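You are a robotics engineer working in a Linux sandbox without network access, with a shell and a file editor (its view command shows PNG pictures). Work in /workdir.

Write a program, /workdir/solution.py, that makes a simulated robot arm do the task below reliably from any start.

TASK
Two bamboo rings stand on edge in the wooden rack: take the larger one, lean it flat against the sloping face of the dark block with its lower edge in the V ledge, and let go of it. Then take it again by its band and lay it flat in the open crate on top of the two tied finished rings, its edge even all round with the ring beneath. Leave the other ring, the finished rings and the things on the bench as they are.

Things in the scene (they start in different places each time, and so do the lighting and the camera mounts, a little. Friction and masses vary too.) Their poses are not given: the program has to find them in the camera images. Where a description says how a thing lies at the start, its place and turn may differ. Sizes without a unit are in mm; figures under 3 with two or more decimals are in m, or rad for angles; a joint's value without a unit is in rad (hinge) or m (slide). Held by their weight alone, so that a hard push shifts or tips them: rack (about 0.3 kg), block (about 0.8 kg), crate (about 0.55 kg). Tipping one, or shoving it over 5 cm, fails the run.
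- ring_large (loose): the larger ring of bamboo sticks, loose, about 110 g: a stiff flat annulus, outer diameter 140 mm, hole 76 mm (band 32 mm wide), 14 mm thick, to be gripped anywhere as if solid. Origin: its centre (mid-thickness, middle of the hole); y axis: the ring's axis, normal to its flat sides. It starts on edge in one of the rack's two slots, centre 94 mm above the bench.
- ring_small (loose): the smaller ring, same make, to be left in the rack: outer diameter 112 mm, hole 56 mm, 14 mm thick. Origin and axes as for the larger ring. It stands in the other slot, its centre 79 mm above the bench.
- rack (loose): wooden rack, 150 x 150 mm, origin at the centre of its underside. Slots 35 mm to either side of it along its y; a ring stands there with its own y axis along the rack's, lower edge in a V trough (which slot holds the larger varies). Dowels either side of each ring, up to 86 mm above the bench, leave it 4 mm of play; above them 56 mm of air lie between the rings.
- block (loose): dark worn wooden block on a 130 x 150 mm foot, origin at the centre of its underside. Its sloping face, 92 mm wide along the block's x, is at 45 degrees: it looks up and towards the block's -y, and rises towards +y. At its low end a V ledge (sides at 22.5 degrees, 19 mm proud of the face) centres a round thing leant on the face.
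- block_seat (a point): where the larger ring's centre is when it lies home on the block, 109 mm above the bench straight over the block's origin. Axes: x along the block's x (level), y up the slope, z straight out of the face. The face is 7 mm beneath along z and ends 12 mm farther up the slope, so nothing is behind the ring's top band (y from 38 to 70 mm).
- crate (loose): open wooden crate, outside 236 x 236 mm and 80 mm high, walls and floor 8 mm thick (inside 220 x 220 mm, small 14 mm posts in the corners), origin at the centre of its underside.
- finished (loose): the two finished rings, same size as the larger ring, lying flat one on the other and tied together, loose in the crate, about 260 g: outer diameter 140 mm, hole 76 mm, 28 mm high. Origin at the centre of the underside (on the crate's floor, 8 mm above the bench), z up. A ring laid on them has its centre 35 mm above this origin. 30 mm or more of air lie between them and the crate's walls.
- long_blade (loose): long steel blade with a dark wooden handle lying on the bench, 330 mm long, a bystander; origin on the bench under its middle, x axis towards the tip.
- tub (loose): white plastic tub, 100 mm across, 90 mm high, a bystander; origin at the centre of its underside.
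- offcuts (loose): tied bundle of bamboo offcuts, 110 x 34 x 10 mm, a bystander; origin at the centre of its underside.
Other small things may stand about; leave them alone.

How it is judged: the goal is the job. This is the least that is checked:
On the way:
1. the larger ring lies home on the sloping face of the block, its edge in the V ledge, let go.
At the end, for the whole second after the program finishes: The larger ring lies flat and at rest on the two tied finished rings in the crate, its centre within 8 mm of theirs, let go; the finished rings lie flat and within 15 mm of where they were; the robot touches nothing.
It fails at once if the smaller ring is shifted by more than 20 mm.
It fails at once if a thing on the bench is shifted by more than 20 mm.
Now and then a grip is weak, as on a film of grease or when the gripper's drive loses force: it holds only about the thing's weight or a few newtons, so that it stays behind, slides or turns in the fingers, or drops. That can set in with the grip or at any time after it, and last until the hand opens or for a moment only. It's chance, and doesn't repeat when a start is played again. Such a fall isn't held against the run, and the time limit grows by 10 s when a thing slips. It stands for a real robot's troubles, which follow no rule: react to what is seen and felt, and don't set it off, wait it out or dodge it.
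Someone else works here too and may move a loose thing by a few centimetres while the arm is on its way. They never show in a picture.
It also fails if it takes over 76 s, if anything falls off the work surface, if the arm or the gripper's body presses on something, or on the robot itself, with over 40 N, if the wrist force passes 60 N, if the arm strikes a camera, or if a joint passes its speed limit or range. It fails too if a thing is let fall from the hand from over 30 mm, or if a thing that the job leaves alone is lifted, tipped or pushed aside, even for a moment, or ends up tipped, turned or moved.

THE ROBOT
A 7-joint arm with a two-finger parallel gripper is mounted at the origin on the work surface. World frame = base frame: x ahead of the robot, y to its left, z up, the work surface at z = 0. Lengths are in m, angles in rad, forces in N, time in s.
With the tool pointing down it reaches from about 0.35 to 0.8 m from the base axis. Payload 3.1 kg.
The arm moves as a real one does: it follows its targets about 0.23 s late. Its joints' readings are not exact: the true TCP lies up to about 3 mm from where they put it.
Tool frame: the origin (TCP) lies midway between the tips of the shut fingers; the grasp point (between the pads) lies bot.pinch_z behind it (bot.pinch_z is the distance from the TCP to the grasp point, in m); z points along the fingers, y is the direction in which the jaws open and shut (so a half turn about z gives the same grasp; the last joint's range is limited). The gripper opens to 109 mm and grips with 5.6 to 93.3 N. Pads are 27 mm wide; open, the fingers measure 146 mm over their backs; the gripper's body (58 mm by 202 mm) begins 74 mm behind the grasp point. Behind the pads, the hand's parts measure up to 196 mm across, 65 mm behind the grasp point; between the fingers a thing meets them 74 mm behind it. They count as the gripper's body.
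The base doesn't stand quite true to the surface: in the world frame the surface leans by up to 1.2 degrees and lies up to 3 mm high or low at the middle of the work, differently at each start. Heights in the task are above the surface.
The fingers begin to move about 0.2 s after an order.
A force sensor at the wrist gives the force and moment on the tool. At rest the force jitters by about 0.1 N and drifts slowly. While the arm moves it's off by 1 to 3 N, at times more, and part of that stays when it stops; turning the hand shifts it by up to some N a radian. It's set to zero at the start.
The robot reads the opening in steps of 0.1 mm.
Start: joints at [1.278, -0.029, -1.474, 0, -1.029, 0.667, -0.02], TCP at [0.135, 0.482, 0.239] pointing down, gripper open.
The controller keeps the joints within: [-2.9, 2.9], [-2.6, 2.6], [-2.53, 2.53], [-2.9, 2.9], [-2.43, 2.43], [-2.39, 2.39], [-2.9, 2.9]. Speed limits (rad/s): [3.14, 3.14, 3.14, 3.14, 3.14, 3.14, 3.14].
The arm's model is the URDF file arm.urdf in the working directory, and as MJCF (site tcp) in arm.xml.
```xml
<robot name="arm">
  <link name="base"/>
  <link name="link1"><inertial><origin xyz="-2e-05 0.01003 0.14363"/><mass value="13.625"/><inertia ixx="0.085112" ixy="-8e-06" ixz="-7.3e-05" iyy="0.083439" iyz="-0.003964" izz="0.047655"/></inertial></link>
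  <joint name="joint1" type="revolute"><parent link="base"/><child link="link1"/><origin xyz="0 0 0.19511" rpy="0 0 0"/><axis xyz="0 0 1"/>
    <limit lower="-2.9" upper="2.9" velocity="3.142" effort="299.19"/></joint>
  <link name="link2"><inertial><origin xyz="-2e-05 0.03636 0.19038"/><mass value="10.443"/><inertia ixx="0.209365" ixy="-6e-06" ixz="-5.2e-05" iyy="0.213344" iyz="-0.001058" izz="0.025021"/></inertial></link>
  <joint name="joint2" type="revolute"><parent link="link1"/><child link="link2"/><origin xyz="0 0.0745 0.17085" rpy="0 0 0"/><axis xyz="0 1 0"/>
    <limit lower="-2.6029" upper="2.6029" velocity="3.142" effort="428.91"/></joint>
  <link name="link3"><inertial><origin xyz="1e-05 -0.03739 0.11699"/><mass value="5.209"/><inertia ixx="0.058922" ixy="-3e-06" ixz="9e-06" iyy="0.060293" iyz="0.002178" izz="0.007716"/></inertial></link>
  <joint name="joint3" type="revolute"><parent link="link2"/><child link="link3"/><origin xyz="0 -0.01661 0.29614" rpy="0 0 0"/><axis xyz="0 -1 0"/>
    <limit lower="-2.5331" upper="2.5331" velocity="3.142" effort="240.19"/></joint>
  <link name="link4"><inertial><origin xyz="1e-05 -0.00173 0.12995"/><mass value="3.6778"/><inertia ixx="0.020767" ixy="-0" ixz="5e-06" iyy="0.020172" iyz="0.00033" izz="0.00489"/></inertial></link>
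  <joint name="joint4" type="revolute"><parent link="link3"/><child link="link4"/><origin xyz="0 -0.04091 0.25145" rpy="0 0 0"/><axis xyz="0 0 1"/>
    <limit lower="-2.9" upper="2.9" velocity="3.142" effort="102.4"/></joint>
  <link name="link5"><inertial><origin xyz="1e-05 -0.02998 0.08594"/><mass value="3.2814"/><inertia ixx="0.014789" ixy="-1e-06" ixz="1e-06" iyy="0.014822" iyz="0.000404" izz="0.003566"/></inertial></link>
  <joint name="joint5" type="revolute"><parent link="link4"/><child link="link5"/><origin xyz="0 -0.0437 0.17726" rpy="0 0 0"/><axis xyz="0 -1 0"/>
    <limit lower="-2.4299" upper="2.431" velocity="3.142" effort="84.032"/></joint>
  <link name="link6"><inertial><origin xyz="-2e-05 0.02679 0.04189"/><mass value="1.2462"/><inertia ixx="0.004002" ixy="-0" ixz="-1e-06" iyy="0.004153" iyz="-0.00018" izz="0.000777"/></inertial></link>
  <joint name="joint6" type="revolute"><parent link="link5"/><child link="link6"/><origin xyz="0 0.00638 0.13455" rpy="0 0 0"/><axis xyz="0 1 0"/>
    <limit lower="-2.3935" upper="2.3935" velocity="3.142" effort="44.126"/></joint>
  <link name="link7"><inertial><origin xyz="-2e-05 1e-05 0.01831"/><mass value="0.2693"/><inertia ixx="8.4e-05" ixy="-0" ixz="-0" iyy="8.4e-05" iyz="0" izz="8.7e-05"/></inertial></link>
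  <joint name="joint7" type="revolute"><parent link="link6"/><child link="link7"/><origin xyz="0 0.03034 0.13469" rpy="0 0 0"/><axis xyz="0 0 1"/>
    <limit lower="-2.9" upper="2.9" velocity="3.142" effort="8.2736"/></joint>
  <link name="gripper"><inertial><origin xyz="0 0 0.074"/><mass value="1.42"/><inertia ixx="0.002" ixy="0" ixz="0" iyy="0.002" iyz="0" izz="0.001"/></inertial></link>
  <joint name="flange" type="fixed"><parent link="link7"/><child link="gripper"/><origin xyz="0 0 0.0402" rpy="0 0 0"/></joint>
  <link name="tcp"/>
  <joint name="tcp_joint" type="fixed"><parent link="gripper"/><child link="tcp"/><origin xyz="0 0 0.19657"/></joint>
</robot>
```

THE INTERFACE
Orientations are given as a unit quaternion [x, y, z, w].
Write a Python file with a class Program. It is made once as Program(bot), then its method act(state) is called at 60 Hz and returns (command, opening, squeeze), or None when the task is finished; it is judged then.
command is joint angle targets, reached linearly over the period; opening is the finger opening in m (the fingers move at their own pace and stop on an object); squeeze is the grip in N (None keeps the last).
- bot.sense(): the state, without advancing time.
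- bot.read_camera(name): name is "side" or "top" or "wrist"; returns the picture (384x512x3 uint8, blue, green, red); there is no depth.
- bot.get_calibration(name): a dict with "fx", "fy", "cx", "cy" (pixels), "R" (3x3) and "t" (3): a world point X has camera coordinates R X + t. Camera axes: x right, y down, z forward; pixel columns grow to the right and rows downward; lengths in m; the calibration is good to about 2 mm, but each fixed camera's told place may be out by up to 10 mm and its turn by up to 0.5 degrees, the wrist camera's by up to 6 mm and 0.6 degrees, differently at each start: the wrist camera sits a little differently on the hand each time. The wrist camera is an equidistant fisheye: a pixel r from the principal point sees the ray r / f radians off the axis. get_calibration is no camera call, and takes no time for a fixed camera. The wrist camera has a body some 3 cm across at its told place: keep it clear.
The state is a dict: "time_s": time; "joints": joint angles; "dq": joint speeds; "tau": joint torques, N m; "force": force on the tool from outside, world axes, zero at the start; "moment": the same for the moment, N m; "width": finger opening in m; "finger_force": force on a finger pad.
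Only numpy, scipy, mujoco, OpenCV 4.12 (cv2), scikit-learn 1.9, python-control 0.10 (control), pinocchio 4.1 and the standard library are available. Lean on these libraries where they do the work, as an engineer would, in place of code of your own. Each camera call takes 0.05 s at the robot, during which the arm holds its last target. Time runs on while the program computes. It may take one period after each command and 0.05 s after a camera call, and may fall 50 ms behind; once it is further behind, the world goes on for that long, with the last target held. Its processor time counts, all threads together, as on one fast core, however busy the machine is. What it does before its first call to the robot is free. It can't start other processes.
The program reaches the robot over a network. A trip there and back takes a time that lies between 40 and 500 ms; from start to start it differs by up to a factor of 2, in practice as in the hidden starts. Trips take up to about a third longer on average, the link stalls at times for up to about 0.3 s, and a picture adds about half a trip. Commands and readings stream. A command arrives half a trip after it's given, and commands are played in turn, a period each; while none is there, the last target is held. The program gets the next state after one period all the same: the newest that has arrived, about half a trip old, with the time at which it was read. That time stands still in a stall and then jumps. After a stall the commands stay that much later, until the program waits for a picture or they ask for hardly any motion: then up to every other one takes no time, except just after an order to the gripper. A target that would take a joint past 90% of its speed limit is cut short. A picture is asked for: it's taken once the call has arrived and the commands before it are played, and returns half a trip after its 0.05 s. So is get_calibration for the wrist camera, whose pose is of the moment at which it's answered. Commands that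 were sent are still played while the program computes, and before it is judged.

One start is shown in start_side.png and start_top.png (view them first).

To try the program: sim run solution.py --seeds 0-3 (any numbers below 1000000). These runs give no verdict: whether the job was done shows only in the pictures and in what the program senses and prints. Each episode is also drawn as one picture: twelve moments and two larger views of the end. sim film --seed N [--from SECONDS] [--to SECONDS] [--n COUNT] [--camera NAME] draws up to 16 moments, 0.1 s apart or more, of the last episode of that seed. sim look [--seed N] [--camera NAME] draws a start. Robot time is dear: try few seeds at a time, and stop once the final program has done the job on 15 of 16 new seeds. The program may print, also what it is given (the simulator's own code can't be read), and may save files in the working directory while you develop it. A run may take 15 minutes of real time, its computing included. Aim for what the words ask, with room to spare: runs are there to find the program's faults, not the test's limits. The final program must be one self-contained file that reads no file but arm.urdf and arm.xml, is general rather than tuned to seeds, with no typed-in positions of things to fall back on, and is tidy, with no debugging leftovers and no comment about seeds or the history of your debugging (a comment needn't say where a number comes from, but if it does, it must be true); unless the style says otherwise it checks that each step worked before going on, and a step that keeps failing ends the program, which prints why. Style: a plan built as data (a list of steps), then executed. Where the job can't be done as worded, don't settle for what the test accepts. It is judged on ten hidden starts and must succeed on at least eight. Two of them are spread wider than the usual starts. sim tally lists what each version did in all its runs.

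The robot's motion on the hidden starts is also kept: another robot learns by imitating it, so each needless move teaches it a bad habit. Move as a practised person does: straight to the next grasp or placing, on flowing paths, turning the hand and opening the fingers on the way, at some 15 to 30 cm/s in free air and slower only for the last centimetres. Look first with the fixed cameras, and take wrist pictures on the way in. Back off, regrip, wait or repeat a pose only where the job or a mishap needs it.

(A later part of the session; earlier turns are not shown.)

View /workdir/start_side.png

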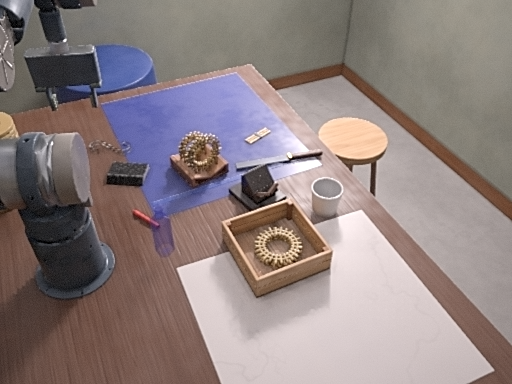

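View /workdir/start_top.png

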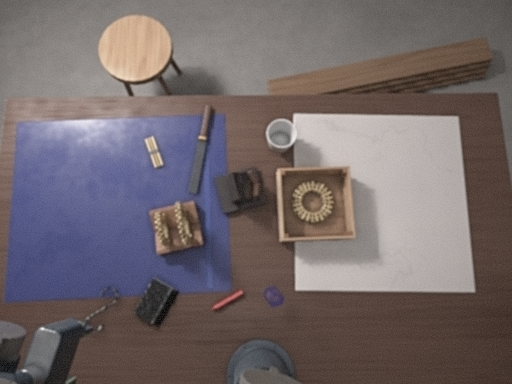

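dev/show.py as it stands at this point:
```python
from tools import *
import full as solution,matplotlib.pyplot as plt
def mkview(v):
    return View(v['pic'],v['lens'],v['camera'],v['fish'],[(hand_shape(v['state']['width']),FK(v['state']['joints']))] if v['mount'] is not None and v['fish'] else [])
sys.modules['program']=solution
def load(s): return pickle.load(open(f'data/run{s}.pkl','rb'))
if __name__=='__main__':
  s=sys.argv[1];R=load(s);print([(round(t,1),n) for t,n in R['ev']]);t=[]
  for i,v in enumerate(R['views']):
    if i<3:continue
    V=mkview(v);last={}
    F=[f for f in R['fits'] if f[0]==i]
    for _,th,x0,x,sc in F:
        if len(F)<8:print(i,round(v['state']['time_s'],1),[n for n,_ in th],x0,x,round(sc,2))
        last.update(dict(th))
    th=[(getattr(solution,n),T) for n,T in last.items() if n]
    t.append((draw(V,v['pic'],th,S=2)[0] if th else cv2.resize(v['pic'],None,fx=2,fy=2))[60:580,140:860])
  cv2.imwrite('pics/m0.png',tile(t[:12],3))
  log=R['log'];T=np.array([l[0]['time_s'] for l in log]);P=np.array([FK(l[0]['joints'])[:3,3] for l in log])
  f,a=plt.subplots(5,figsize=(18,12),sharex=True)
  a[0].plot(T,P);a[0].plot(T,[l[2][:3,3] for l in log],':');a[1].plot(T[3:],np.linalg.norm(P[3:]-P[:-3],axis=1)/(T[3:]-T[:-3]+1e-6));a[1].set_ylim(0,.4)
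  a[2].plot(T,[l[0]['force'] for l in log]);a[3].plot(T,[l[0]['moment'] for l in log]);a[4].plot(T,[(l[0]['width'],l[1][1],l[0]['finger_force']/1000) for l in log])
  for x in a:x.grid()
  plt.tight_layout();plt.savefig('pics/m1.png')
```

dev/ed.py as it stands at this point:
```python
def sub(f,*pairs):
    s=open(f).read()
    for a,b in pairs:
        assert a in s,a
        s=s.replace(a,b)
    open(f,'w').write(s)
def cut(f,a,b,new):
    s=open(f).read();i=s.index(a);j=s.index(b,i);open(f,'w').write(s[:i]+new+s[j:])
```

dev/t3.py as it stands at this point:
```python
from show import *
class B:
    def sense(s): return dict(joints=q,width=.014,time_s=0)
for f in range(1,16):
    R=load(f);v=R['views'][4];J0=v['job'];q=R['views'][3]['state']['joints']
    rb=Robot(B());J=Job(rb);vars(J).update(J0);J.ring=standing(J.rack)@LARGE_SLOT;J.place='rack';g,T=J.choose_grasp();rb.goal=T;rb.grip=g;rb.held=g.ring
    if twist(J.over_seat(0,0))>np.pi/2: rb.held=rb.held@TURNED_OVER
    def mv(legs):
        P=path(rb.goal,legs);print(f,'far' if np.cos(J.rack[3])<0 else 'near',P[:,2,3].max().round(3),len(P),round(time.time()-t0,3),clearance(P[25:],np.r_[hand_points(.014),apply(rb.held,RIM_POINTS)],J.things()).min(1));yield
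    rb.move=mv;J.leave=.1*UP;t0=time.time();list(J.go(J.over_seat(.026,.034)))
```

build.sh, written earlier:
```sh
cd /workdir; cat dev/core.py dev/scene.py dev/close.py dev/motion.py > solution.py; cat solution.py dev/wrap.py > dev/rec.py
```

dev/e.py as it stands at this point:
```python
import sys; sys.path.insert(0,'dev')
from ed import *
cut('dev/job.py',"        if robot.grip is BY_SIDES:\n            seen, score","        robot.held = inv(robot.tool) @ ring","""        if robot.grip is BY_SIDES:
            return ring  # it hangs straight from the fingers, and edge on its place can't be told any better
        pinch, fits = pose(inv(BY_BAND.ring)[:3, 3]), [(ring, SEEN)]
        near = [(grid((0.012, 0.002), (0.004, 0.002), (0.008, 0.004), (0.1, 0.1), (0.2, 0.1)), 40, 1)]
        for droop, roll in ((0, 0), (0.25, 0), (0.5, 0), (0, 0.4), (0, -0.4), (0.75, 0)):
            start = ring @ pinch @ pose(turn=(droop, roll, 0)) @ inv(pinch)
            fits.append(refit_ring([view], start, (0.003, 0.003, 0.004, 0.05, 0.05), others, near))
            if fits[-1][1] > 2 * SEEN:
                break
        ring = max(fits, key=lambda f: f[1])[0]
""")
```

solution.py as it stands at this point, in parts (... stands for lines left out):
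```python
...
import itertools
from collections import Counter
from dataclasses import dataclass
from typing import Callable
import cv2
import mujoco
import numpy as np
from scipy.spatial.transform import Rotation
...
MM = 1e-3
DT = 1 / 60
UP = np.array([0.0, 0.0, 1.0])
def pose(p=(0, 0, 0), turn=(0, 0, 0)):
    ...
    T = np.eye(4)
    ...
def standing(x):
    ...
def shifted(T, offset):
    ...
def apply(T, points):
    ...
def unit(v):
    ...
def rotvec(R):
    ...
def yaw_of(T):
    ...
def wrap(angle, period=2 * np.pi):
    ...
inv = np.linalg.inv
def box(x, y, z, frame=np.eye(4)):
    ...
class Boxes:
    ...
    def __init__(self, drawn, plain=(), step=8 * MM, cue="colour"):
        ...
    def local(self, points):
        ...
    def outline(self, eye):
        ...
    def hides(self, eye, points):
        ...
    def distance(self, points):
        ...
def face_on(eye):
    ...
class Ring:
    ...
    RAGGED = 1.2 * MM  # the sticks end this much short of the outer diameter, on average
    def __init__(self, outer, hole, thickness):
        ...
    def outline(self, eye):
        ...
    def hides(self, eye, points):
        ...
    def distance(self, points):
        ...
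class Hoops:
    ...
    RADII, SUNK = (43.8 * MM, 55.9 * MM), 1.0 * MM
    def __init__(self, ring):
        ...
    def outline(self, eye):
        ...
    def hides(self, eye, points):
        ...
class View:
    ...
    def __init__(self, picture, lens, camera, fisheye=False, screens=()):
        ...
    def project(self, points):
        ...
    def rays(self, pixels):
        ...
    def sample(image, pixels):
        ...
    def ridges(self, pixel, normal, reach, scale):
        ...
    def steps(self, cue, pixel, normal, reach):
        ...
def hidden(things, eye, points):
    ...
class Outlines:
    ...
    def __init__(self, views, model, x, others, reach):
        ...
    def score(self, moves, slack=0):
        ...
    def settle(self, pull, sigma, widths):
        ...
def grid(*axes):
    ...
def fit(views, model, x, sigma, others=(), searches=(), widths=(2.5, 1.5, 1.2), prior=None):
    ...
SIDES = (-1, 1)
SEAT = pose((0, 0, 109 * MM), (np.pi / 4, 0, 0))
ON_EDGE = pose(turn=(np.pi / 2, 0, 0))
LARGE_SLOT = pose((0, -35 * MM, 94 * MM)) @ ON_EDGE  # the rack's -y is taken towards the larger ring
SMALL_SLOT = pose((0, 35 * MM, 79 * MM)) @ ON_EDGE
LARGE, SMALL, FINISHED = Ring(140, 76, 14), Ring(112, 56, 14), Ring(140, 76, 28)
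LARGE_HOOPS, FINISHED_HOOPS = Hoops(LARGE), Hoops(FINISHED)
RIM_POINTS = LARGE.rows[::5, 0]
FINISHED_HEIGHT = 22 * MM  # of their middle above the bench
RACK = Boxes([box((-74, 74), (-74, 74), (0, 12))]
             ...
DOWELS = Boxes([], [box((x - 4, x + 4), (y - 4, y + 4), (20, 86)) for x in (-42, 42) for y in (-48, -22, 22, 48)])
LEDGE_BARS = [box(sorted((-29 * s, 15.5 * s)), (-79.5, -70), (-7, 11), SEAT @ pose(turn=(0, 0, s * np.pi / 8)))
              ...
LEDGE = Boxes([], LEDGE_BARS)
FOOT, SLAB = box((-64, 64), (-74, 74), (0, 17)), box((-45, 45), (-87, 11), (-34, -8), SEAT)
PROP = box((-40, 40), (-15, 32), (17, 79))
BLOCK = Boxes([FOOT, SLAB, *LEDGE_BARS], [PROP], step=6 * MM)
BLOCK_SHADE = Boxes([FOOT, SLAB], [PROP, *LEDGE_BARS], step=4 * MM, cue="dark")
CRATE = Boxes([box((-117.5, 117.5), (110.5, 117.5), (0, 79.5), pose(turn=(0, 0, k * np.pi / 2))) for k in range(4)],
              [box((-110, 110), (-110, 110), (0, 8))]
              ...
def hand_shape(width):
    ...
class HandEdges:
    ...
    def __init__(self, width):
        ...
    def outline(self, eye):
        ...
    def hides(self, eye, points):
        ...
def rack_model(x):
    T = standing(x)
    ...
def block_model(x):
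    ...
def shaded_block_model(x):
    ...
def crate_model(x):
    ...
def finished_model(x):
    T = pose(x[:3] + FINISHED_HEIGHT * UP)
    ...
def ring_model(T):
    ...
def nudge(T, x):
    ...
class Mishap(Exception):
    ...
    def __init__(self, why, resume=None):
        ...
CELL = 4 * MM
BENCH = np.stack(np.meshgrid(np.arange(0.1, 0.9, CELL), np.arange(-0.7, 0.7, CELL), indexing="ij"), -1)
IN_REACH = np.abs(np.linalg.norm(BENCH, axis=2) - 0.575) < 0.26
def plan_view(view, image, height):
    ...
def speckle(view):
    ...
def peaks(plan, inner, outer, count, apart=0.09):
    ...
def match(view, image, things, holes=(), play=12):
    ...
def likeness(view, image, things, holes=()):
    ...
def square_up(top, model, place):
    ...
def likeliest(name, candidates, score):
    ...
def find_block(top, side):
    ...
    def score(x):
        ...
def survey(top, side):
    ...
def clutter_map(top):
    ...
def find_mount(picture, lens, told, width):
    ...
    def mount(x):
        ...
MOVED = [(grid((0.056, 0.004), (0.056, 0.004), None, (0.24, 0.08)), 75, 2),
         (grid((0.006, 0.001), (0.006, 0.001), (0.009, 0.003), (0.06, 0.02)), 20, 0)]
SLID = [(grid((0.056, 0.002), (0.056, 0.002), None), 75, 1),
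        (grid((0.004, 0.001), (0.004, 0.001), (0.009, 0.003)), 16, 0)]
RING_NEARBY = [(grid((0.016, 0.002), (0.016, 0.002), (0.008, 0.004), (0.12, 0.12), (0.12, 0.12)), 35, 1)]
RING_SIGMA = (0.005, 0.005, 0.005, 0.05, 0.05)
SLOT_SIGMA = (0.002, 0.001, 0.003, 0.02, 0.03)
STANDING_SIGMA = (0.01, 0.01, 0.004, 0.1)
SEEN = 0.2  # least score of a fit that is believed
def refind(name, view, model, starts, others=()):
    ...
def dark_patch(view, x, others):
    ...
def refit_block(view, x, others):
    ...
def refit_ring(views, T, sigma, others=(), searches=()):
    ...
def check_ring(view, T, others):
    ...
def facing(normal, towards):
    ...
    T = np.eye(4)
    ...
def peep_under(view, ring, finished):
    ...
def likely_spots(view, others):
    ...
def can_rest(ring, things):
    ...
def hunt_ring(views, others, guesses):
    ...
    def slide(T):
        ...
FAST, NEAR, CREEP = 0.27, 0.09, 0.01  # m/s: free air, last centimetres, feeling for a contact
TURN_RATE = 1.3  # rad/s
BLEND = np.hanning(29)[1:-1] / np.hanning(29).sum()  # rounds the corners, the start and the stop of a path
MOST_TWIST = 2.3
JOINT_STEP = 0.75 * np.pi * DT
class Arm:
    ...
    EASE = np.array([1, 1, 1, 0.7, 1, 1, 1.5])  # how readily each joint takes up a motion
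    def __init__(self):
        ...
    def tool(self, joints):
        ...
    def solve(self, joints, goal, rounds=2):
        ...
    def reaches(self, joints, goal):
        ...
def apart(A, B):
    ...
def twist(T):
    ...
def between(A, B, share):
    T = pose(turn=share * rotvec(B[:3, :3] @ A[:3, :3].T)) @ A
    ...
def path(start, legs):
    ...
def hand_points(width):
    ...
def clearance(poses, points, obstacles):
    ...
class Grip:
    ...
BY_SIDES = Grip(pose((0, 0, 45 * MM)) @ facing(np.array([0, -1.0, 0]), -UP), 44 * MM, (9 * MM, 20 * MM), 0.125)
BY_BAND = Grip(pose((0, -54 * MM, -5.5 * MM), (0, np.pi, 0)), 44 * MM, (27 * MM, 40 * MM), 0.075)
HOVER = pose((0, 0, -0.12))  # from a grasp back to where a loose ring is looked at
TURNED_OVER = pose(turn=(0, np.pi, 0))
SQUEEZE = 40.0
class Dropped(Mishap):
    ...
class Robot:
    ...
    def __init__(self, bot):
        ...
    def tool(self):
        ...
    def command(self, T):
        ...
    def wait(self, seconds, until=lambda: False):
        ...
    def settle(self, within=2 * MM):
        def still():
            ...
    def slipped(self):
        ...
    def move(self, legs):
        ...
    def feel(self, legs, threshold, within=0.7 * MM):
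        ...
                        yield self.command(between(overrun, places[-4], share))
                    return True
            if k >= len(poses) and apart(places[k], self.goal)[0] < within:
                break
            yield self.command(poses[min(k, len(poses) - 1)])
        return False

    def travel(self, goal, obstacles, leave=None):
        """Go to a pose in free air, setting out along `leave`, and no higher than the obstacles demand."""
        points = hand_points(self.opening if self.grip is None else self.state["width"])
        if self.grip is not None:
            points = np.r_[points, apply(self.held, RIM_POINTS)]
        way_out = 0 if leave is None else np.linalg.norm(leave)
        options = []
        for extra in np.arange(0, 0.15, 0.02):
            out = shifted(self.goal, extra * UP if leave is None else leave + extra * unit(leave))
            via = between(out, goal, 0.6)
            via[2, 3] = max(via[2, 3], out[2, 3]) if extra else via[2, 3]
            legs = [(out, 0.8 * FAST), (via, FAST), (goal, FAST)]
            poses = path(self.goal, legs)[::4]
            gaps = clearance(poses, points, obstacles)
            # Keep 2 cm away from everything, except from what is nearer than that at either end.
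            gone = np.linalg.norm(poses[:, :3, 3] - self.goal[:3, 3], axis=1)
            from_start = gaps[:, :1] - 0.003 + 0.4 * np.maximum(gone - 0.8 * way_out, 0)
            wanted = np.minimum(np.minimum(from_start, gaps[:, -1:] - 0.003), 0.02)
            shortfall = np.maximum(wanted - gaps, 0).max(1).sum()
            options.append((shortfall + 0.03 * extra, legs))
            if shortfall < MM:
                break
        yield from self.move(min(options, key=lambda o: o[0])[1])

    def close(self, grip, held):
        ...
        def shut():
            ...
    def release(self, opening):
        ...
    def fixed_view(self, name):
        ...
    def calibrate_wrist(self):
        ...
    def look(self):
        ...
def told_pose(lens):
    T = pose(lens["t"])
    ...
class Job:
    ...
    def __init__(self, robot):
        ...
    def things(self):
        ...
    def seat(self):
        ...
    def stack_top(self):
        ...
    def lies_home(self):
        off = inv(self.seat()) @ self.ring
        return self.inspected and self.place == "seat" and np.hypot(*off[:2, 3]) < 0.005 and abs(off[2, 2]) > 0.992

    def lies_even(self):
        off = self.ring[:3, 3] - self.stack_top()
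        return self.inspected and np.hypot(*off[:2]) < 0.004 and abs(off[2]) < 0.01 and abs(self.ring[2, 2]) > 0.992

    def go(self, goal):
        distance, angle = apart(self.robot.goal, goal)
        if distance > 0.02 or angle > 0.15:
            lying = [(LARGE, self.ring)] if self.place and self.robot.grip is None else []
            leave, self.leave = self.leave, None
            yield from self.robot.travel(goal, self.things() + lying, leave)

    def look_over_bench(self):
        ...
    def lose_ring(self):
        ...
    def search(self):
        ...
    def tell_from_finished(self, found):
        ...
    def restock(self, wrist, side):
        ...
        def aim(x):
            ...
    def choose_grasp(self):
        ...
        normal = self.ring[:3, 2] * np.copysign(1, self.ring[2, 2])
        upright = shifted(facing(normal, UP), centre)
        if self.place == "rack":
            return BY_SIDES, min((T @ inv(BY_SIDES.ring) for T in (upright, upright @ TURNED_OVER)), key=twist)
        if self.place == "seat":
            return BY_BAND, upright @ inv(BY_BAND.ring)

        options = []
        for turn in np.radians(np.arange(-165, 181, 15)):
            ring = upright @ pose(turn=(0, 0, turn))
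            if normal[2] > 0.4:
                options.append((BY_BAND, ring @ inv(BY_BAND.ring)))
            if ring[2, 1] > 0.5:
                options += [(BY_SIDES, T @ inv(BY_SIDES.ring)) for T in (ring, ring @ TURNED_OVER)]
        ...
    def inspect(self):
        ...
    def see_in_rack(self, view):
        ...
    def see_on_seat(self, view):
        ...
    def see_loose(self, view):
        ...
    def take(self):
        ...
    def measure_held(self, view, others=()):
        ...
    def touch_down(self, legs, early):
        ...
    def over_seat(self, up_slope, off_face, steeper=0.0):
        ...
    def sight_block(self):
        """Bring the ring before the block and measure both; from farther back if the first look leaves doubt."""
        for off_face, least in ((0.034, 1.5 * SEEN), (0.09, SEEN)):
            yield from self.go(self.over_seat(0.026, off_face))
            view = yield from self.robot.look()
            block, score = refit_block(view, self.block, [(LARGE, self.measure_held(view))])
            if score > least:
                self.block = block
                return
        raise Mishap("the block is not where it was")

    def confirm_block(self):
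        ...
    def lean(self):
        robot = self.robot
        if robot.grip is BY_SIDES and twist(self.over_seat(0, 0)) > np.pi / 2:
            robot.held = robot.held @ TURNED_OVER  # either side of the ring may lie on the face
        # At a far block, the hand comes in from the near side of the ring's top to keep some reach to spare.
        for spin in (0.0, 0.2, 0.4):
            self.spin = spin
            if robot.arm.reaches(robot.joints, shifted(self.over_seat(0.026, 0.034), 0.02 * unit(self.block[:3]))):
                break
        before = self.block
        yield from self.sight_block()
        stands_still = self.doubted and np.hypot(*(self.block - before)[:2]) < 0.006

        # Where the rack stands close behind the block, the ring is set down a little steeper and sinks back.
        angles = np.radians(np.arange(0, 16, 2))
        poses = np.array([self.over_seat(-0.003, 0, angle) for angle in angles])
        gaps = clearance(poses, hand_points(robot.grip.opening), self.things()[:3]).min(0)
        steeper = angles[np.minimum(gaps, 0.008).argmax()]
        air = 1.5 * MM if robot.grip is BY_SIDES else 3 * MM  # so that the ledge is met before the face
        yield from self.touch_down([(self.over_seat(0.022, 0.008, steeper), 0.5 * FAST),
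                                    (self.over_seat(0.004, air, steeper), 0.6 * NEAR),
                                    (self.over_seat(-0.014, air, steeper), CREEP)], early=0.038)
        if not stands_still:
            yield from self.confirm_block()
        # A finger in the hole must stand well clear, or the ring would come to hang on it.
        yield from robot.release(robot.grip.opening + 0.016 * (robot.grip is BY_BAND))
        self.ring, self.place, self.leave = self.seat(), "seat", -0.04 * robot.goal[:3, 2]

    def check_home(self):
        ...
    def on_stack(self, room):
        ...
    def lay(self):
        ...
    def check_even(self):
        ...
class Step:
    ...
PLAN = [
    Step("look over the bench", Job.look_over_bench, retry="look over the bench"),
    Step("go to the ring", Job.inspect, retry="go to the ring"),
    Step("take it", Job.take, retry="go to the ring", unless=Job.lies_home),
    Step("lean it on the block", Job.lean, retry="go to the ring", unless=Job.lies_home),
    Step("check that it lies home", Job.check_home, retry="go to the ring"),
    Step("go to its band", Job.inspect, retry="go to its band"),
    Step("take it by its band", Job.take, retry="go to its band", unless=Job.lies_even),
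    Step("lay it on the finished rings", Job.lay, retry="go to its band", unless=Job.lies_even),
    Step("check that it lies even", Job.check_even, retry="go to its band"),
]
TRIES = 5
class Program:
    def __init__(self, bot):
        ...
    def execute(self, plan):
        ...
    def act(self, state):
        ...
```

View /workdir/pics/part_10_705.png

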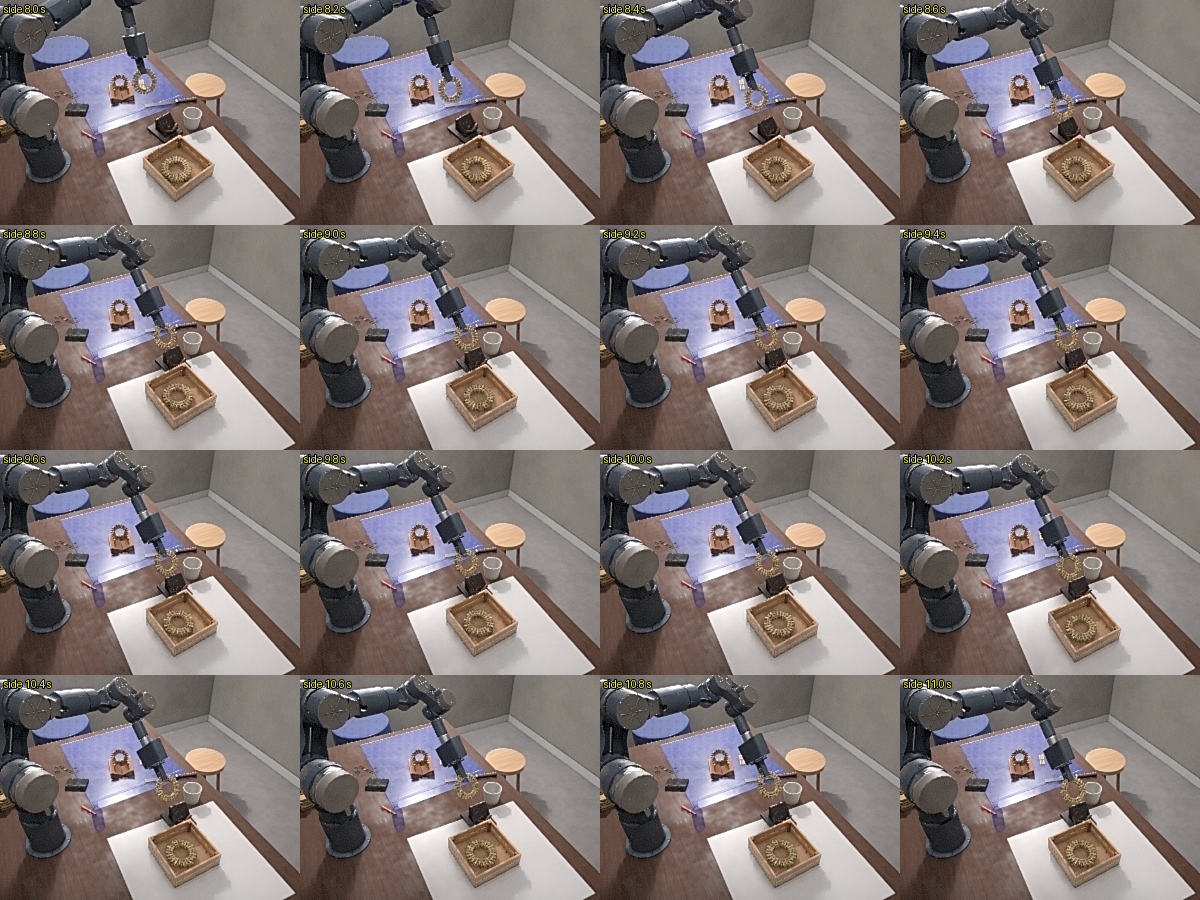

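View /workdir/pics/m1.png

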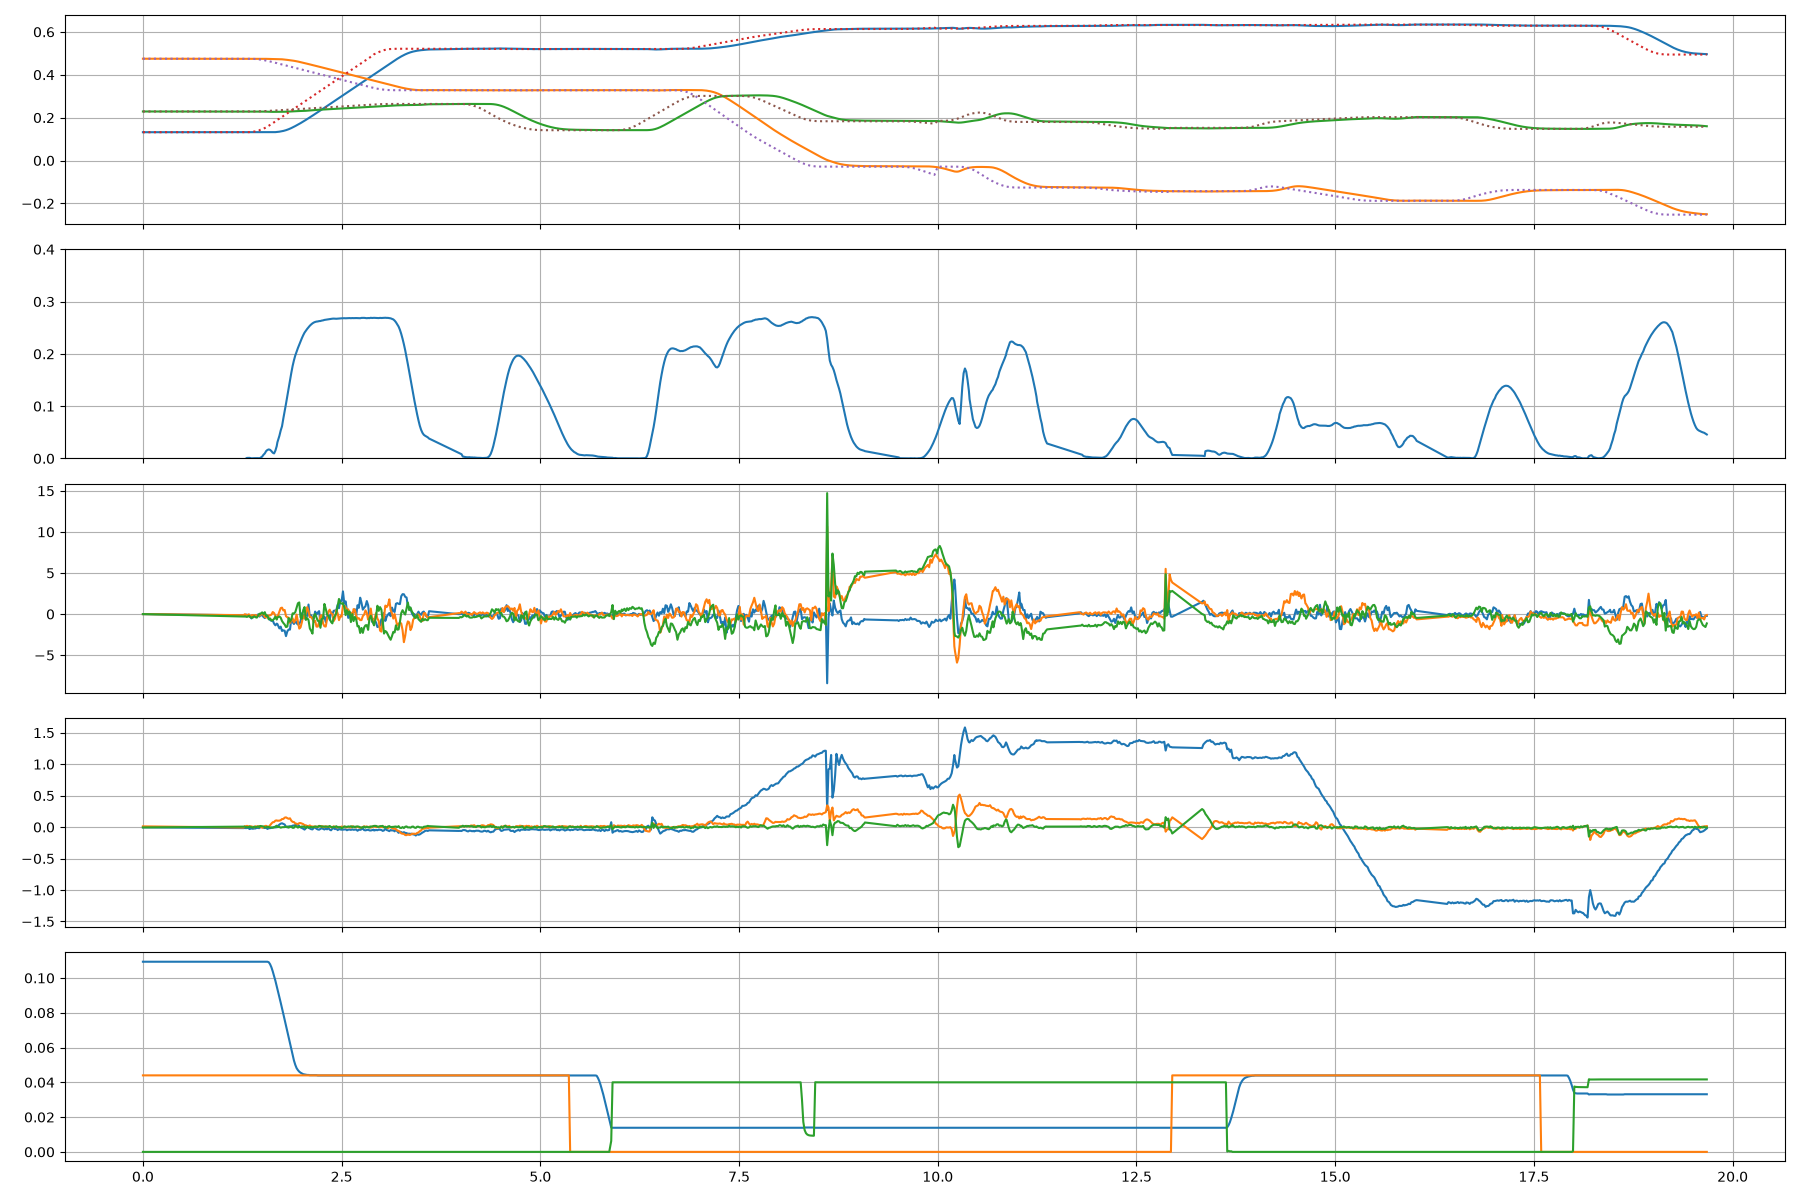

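```bash
cd /workdir; cat > dev/t18.py <<'E'
from show import *
for s,t in {705:8.3,606:7.4,500:8.4,408:8.0,301:10.8,205:8.2,102:8.4,105:7.9,2:8.0}.items():
    R=load(s);b=R['views'][3]['job']['block'];L=R['log'];T=np.array([l[0]['time_s'] for l in L])
    look=[v['state']['time_s'] for v in R['views'] if v['held'] is not None][0]
    P=[FK(L[np.searchsorted(T,t+d)][0]['joints'])[:3,3]-b[:3] for d in (-.5,0)]
    print(s,t,round(look,1),[(p.round(3),np.linalg.norm(p).round(3),np.hypot(*p[:2]).round(3)) for p in P])
E
python dev/t18.py
```

```text
705 8.3 9.3 [(array([-0.056,  0.23 ,  0.304]), np.float64(0.385), np.float64(0.236)), (array([-0.026,  0.115,  0.257]), np.float64(0.283), np.float64(0.118))]
606 7.4 8.5 [(array([-0.057,  0.252,  0.284]), np.float64(0.384), np.float64(0.259)), (array([-0.025,  0.132,  0.271]), np.float64(0.303), np.float64(0.134))]
500 8.4 8.9 [(array([0.047, 0.111, 0.274]), np.float64(0.299), np.float64(0.12)), (array([0.009, 0.039, 0.193]), np.float64(0.197), np.float64(0.04))]
408 8.0 9.0 [(array([-0.147,  0.202,  0.299]), np.float64(0.389), np.float64(0.25)), (array([-0.068,  0.107,  0.274]), np.float64(0.302), np.float64(0.127))]
301 10.8 11.5 [(array([-0.094,  0.167,  0.28 ]), np.float64(0.339), np.float64(0.192)), (array([-0.029,  0.076,  0.239]), np.float64(0.252), np.float64(0.081))]
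205 8.2 8.8 [(array([0.017, 0.154, 0.294]), np.float64(0.332), np.float64(0.155)), (array([0.001, 0.057, 0.211]), np.float64(0.219), np.float64(0.057))]
102 8.4 9.2 [(array([0.024, 0.189, 0.304]), np.float64(0.359), np.float64(0.191)), (array([0.006, 0.084, 0.237]), np.float64(0.252), np.float64(0.084))]
105 7.9 8.4 [(array([0.039, 0.143, 0.28 ]), np.float64(0.317), np.float64(0.148)), (array([0.01 , 0.05 , 0.204]), np.float64(0.211), np.float64(0.051))]
2 8.0 8.5 [(array([0.034, 0.119, 0.281]), np.float64(0.307), np.float64(0.124)), (array([0.006, 0.041, 0.198]), np.float64(0.202), np.float64(0.041))]
```

```bash
cd /workdir; cat > dev/e.py <<'E'
import sys; sys.path.insert(0,'dev')
from ed import *
sub('dev/motion.py',('''    def travel(self, goal, obstacles, leave=None):
        """Go to a pose in free air, setting out along `leave`, and no higher than the obstacles demand."""
''','''    def travel(self, goal, obstacles, leave=None, drop=0.0):
        """Go to a pose in free air, no higher than the obstacles demand: out along `leave`, at last down by `drop`."""
'''),
("        options = []\n        for extra in np.arange(0, 0.15","        above, options = shifted(goal, drop * UP), []\n        for extra in np.arange(0, 0.15"),
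("via = between(out, goal, 0.6)","via = between(out, above, 0.6)"),
("(via, FAST), (goal, FAST)]","(via, FAST), (above, FAST), (goal, 0.7 * FAST)]"))
sub('dev/job.py',("def go(self, goal):","def go(self, goal, drop=0.0):"),("self.things() + lying, leave)","self.things() + lying, leave, drop * (distance > 0.1))"),
("""        for off_face, least in ((0.034, 1.5 * SEEN), (0.09, SEEN)):
            yield from self.go(self.over_seat(0.026, off_face))
""","""        for off_face, least in ((0.042, 1.5 * SEEN), (0.09, SEEN)):
            # Coming from above, the ring clears the block's top even if the block has been moved.
            yield from self.go(self.over_seat(0.028, off_face), drop=0.05)
"""),("shifted(self.over_seat(0.026, 0.034), 0.02 * unit(self.block[:3]))","shifted(self.over_seat(0.06, 0.07), 0.01 * unit(self.block[:3]))"))
E
python dev/e.py; sh dev/build.sh; awk 'length>120{print FILENAME": "FNR}' solution.py
cat > dev/t3.py <<'E'
from show import *
class B:
    def sense(s): return dict(joints=q,width=.014,time_s=0)
for f in [705,606,500,501,408,301,205,102,104,105,106,*range(1,16)]:
    R=load(f);v=R['views'][4];J0=v['job'];q=R['views'][3]['state']['joints'];out=[]
    for hov,drop in (((.026,.034),0),((.028,.042),.05)):
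        rb=Robot(B());J=Job(rb);vars(J).update(J0);J.spin=0;J.ring=standing(J.rack)@LARGE_SLOT;J.place='rack';g,T=J.choose_grasp();rb.goal=T;rb.grip=g;rb.held=g.ring
        if twist(J.over_seat(0,0))>np.pi/2: rb.held=rb.held@TURNED_OVER
        def mv(legs):
            P=path(rb.goal,legs);pts=np.r_[hand_points(.014),apply(rb.held,RIM_POINTS)]
            G=[clearance(P[::2],pts,[(BLOCK,shifted(standing(J.block),(r*np.cos(a),r*np.sin(a),.004))) for a in np.arange(8)*np.pi/4]).min()*1e3 for r in (.035,.05)]
            out.extend([P[:,2,3].max().round(2),len(P),np.round(G),(clearance(P[20:],pts,J.things()[2:3]).min()*1e3).round(),'|']);yield
        rb.move=mv;J.leave=.1*UP;list(J.go(J.over_seat(*hov),drop))
    print(f,*out)
E
python dev/t3.py
```

```text
705 0.3 163 [ 0. -6.] 30.0 | 0.24 153 [16.  5.] 30.0 |
606 0.28 138 [-1. -6.] 30.0 | 0.28 147 [15.  5.] 30.0 |
500 0.28 133 [ 0. -6.] 30.0 | 0.24 130 [16.  5.] 30.0 |
501 0.28 127 [ 1. -6.] 30.0 | 0.28 136 [16.  5.] 30.0 |
408 0.28 143 [-1. -6.] 30.0 | 0.28 152 [16.  5.] 30.0 |
301 0.28 124 [ 2. -5.] 30.0 | 0.28 132 [16.  5.] 30.0 |
205 0.3 150 [ 2. -6.] 30.0 | 0.24 138 [16.  5.] 30.0 |
102 0.3 154 [ 2. -6.] 30.0 | 0.28 155 [16.  6.] 30.0 |
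104 0.26 119 [ 3. -5.] 30.0 | 0.24 123 [16.  5.] 30.0 |
105 0.29 132 [ 0. -6.] 30.0 | 0.24 127 [16.  5.] 30.0 |
106 0.26 106 [ 1. -6.] 30.0 | 0.24 109 [16.  5.] 30.0 |
1 0.3 157 [-0. -7.] 30.0 | 0.28 159 [16.  5.] 30.0 |
2 0.29 124 [ 4. -5.] 30.0 | 0.29 131 [15.  5.] 30.0 |
3 0.28 148 [-1. -7.] 30.0 | 0.28 157 [16.  5.] 30.0 |
4 0.29 143 [-0. -6.] 30.0 | 0.25 139 [16.  5.] 30.0 |
5 0.29 157 [-1. -6.] 30.0 | 0.29 167 [16.  5.] 30.0 |
6 0.33 191 [ 1. -6.] 30.0 | 0.29 186 [16.  5.] 30.0 |
7 0.29 144 [-0. -7.] 30.0 | 0.25 140 [15.  5.] 30.0 |
8 0.3 166 [-1. -6.] 30.0 | 0.24 156 [16.  5.] 30.0 |
9 0.26 105 [ 3. -5.] 30.0 | 0.24 107 [16.  6.] 30.0 |
10 0.29 138 [ 3. -5.] 30.0 | 0.25 133 [16.  5.] 30.0 |
11 0.32 182 [-0. -7.] 30.0 | 0.24 165 [16.  5.] 30.0 |
12 0.3 163 [ 0. -7.] 30.0 | 0.24 153 [15.  5.] 30.0 |
13 0.33 181 [ 2. -6.] 30.0 | 0.29 175 [16.  5.] 30.0 |
14 0.28 127 [ 2. -6.] 30.0 | 0.28 135 [15.  5.] 30.0 |
15 0.29 156 [ 1. -6.] 30.0 | 0.25 153 [16.  6.] 30.0 |
```

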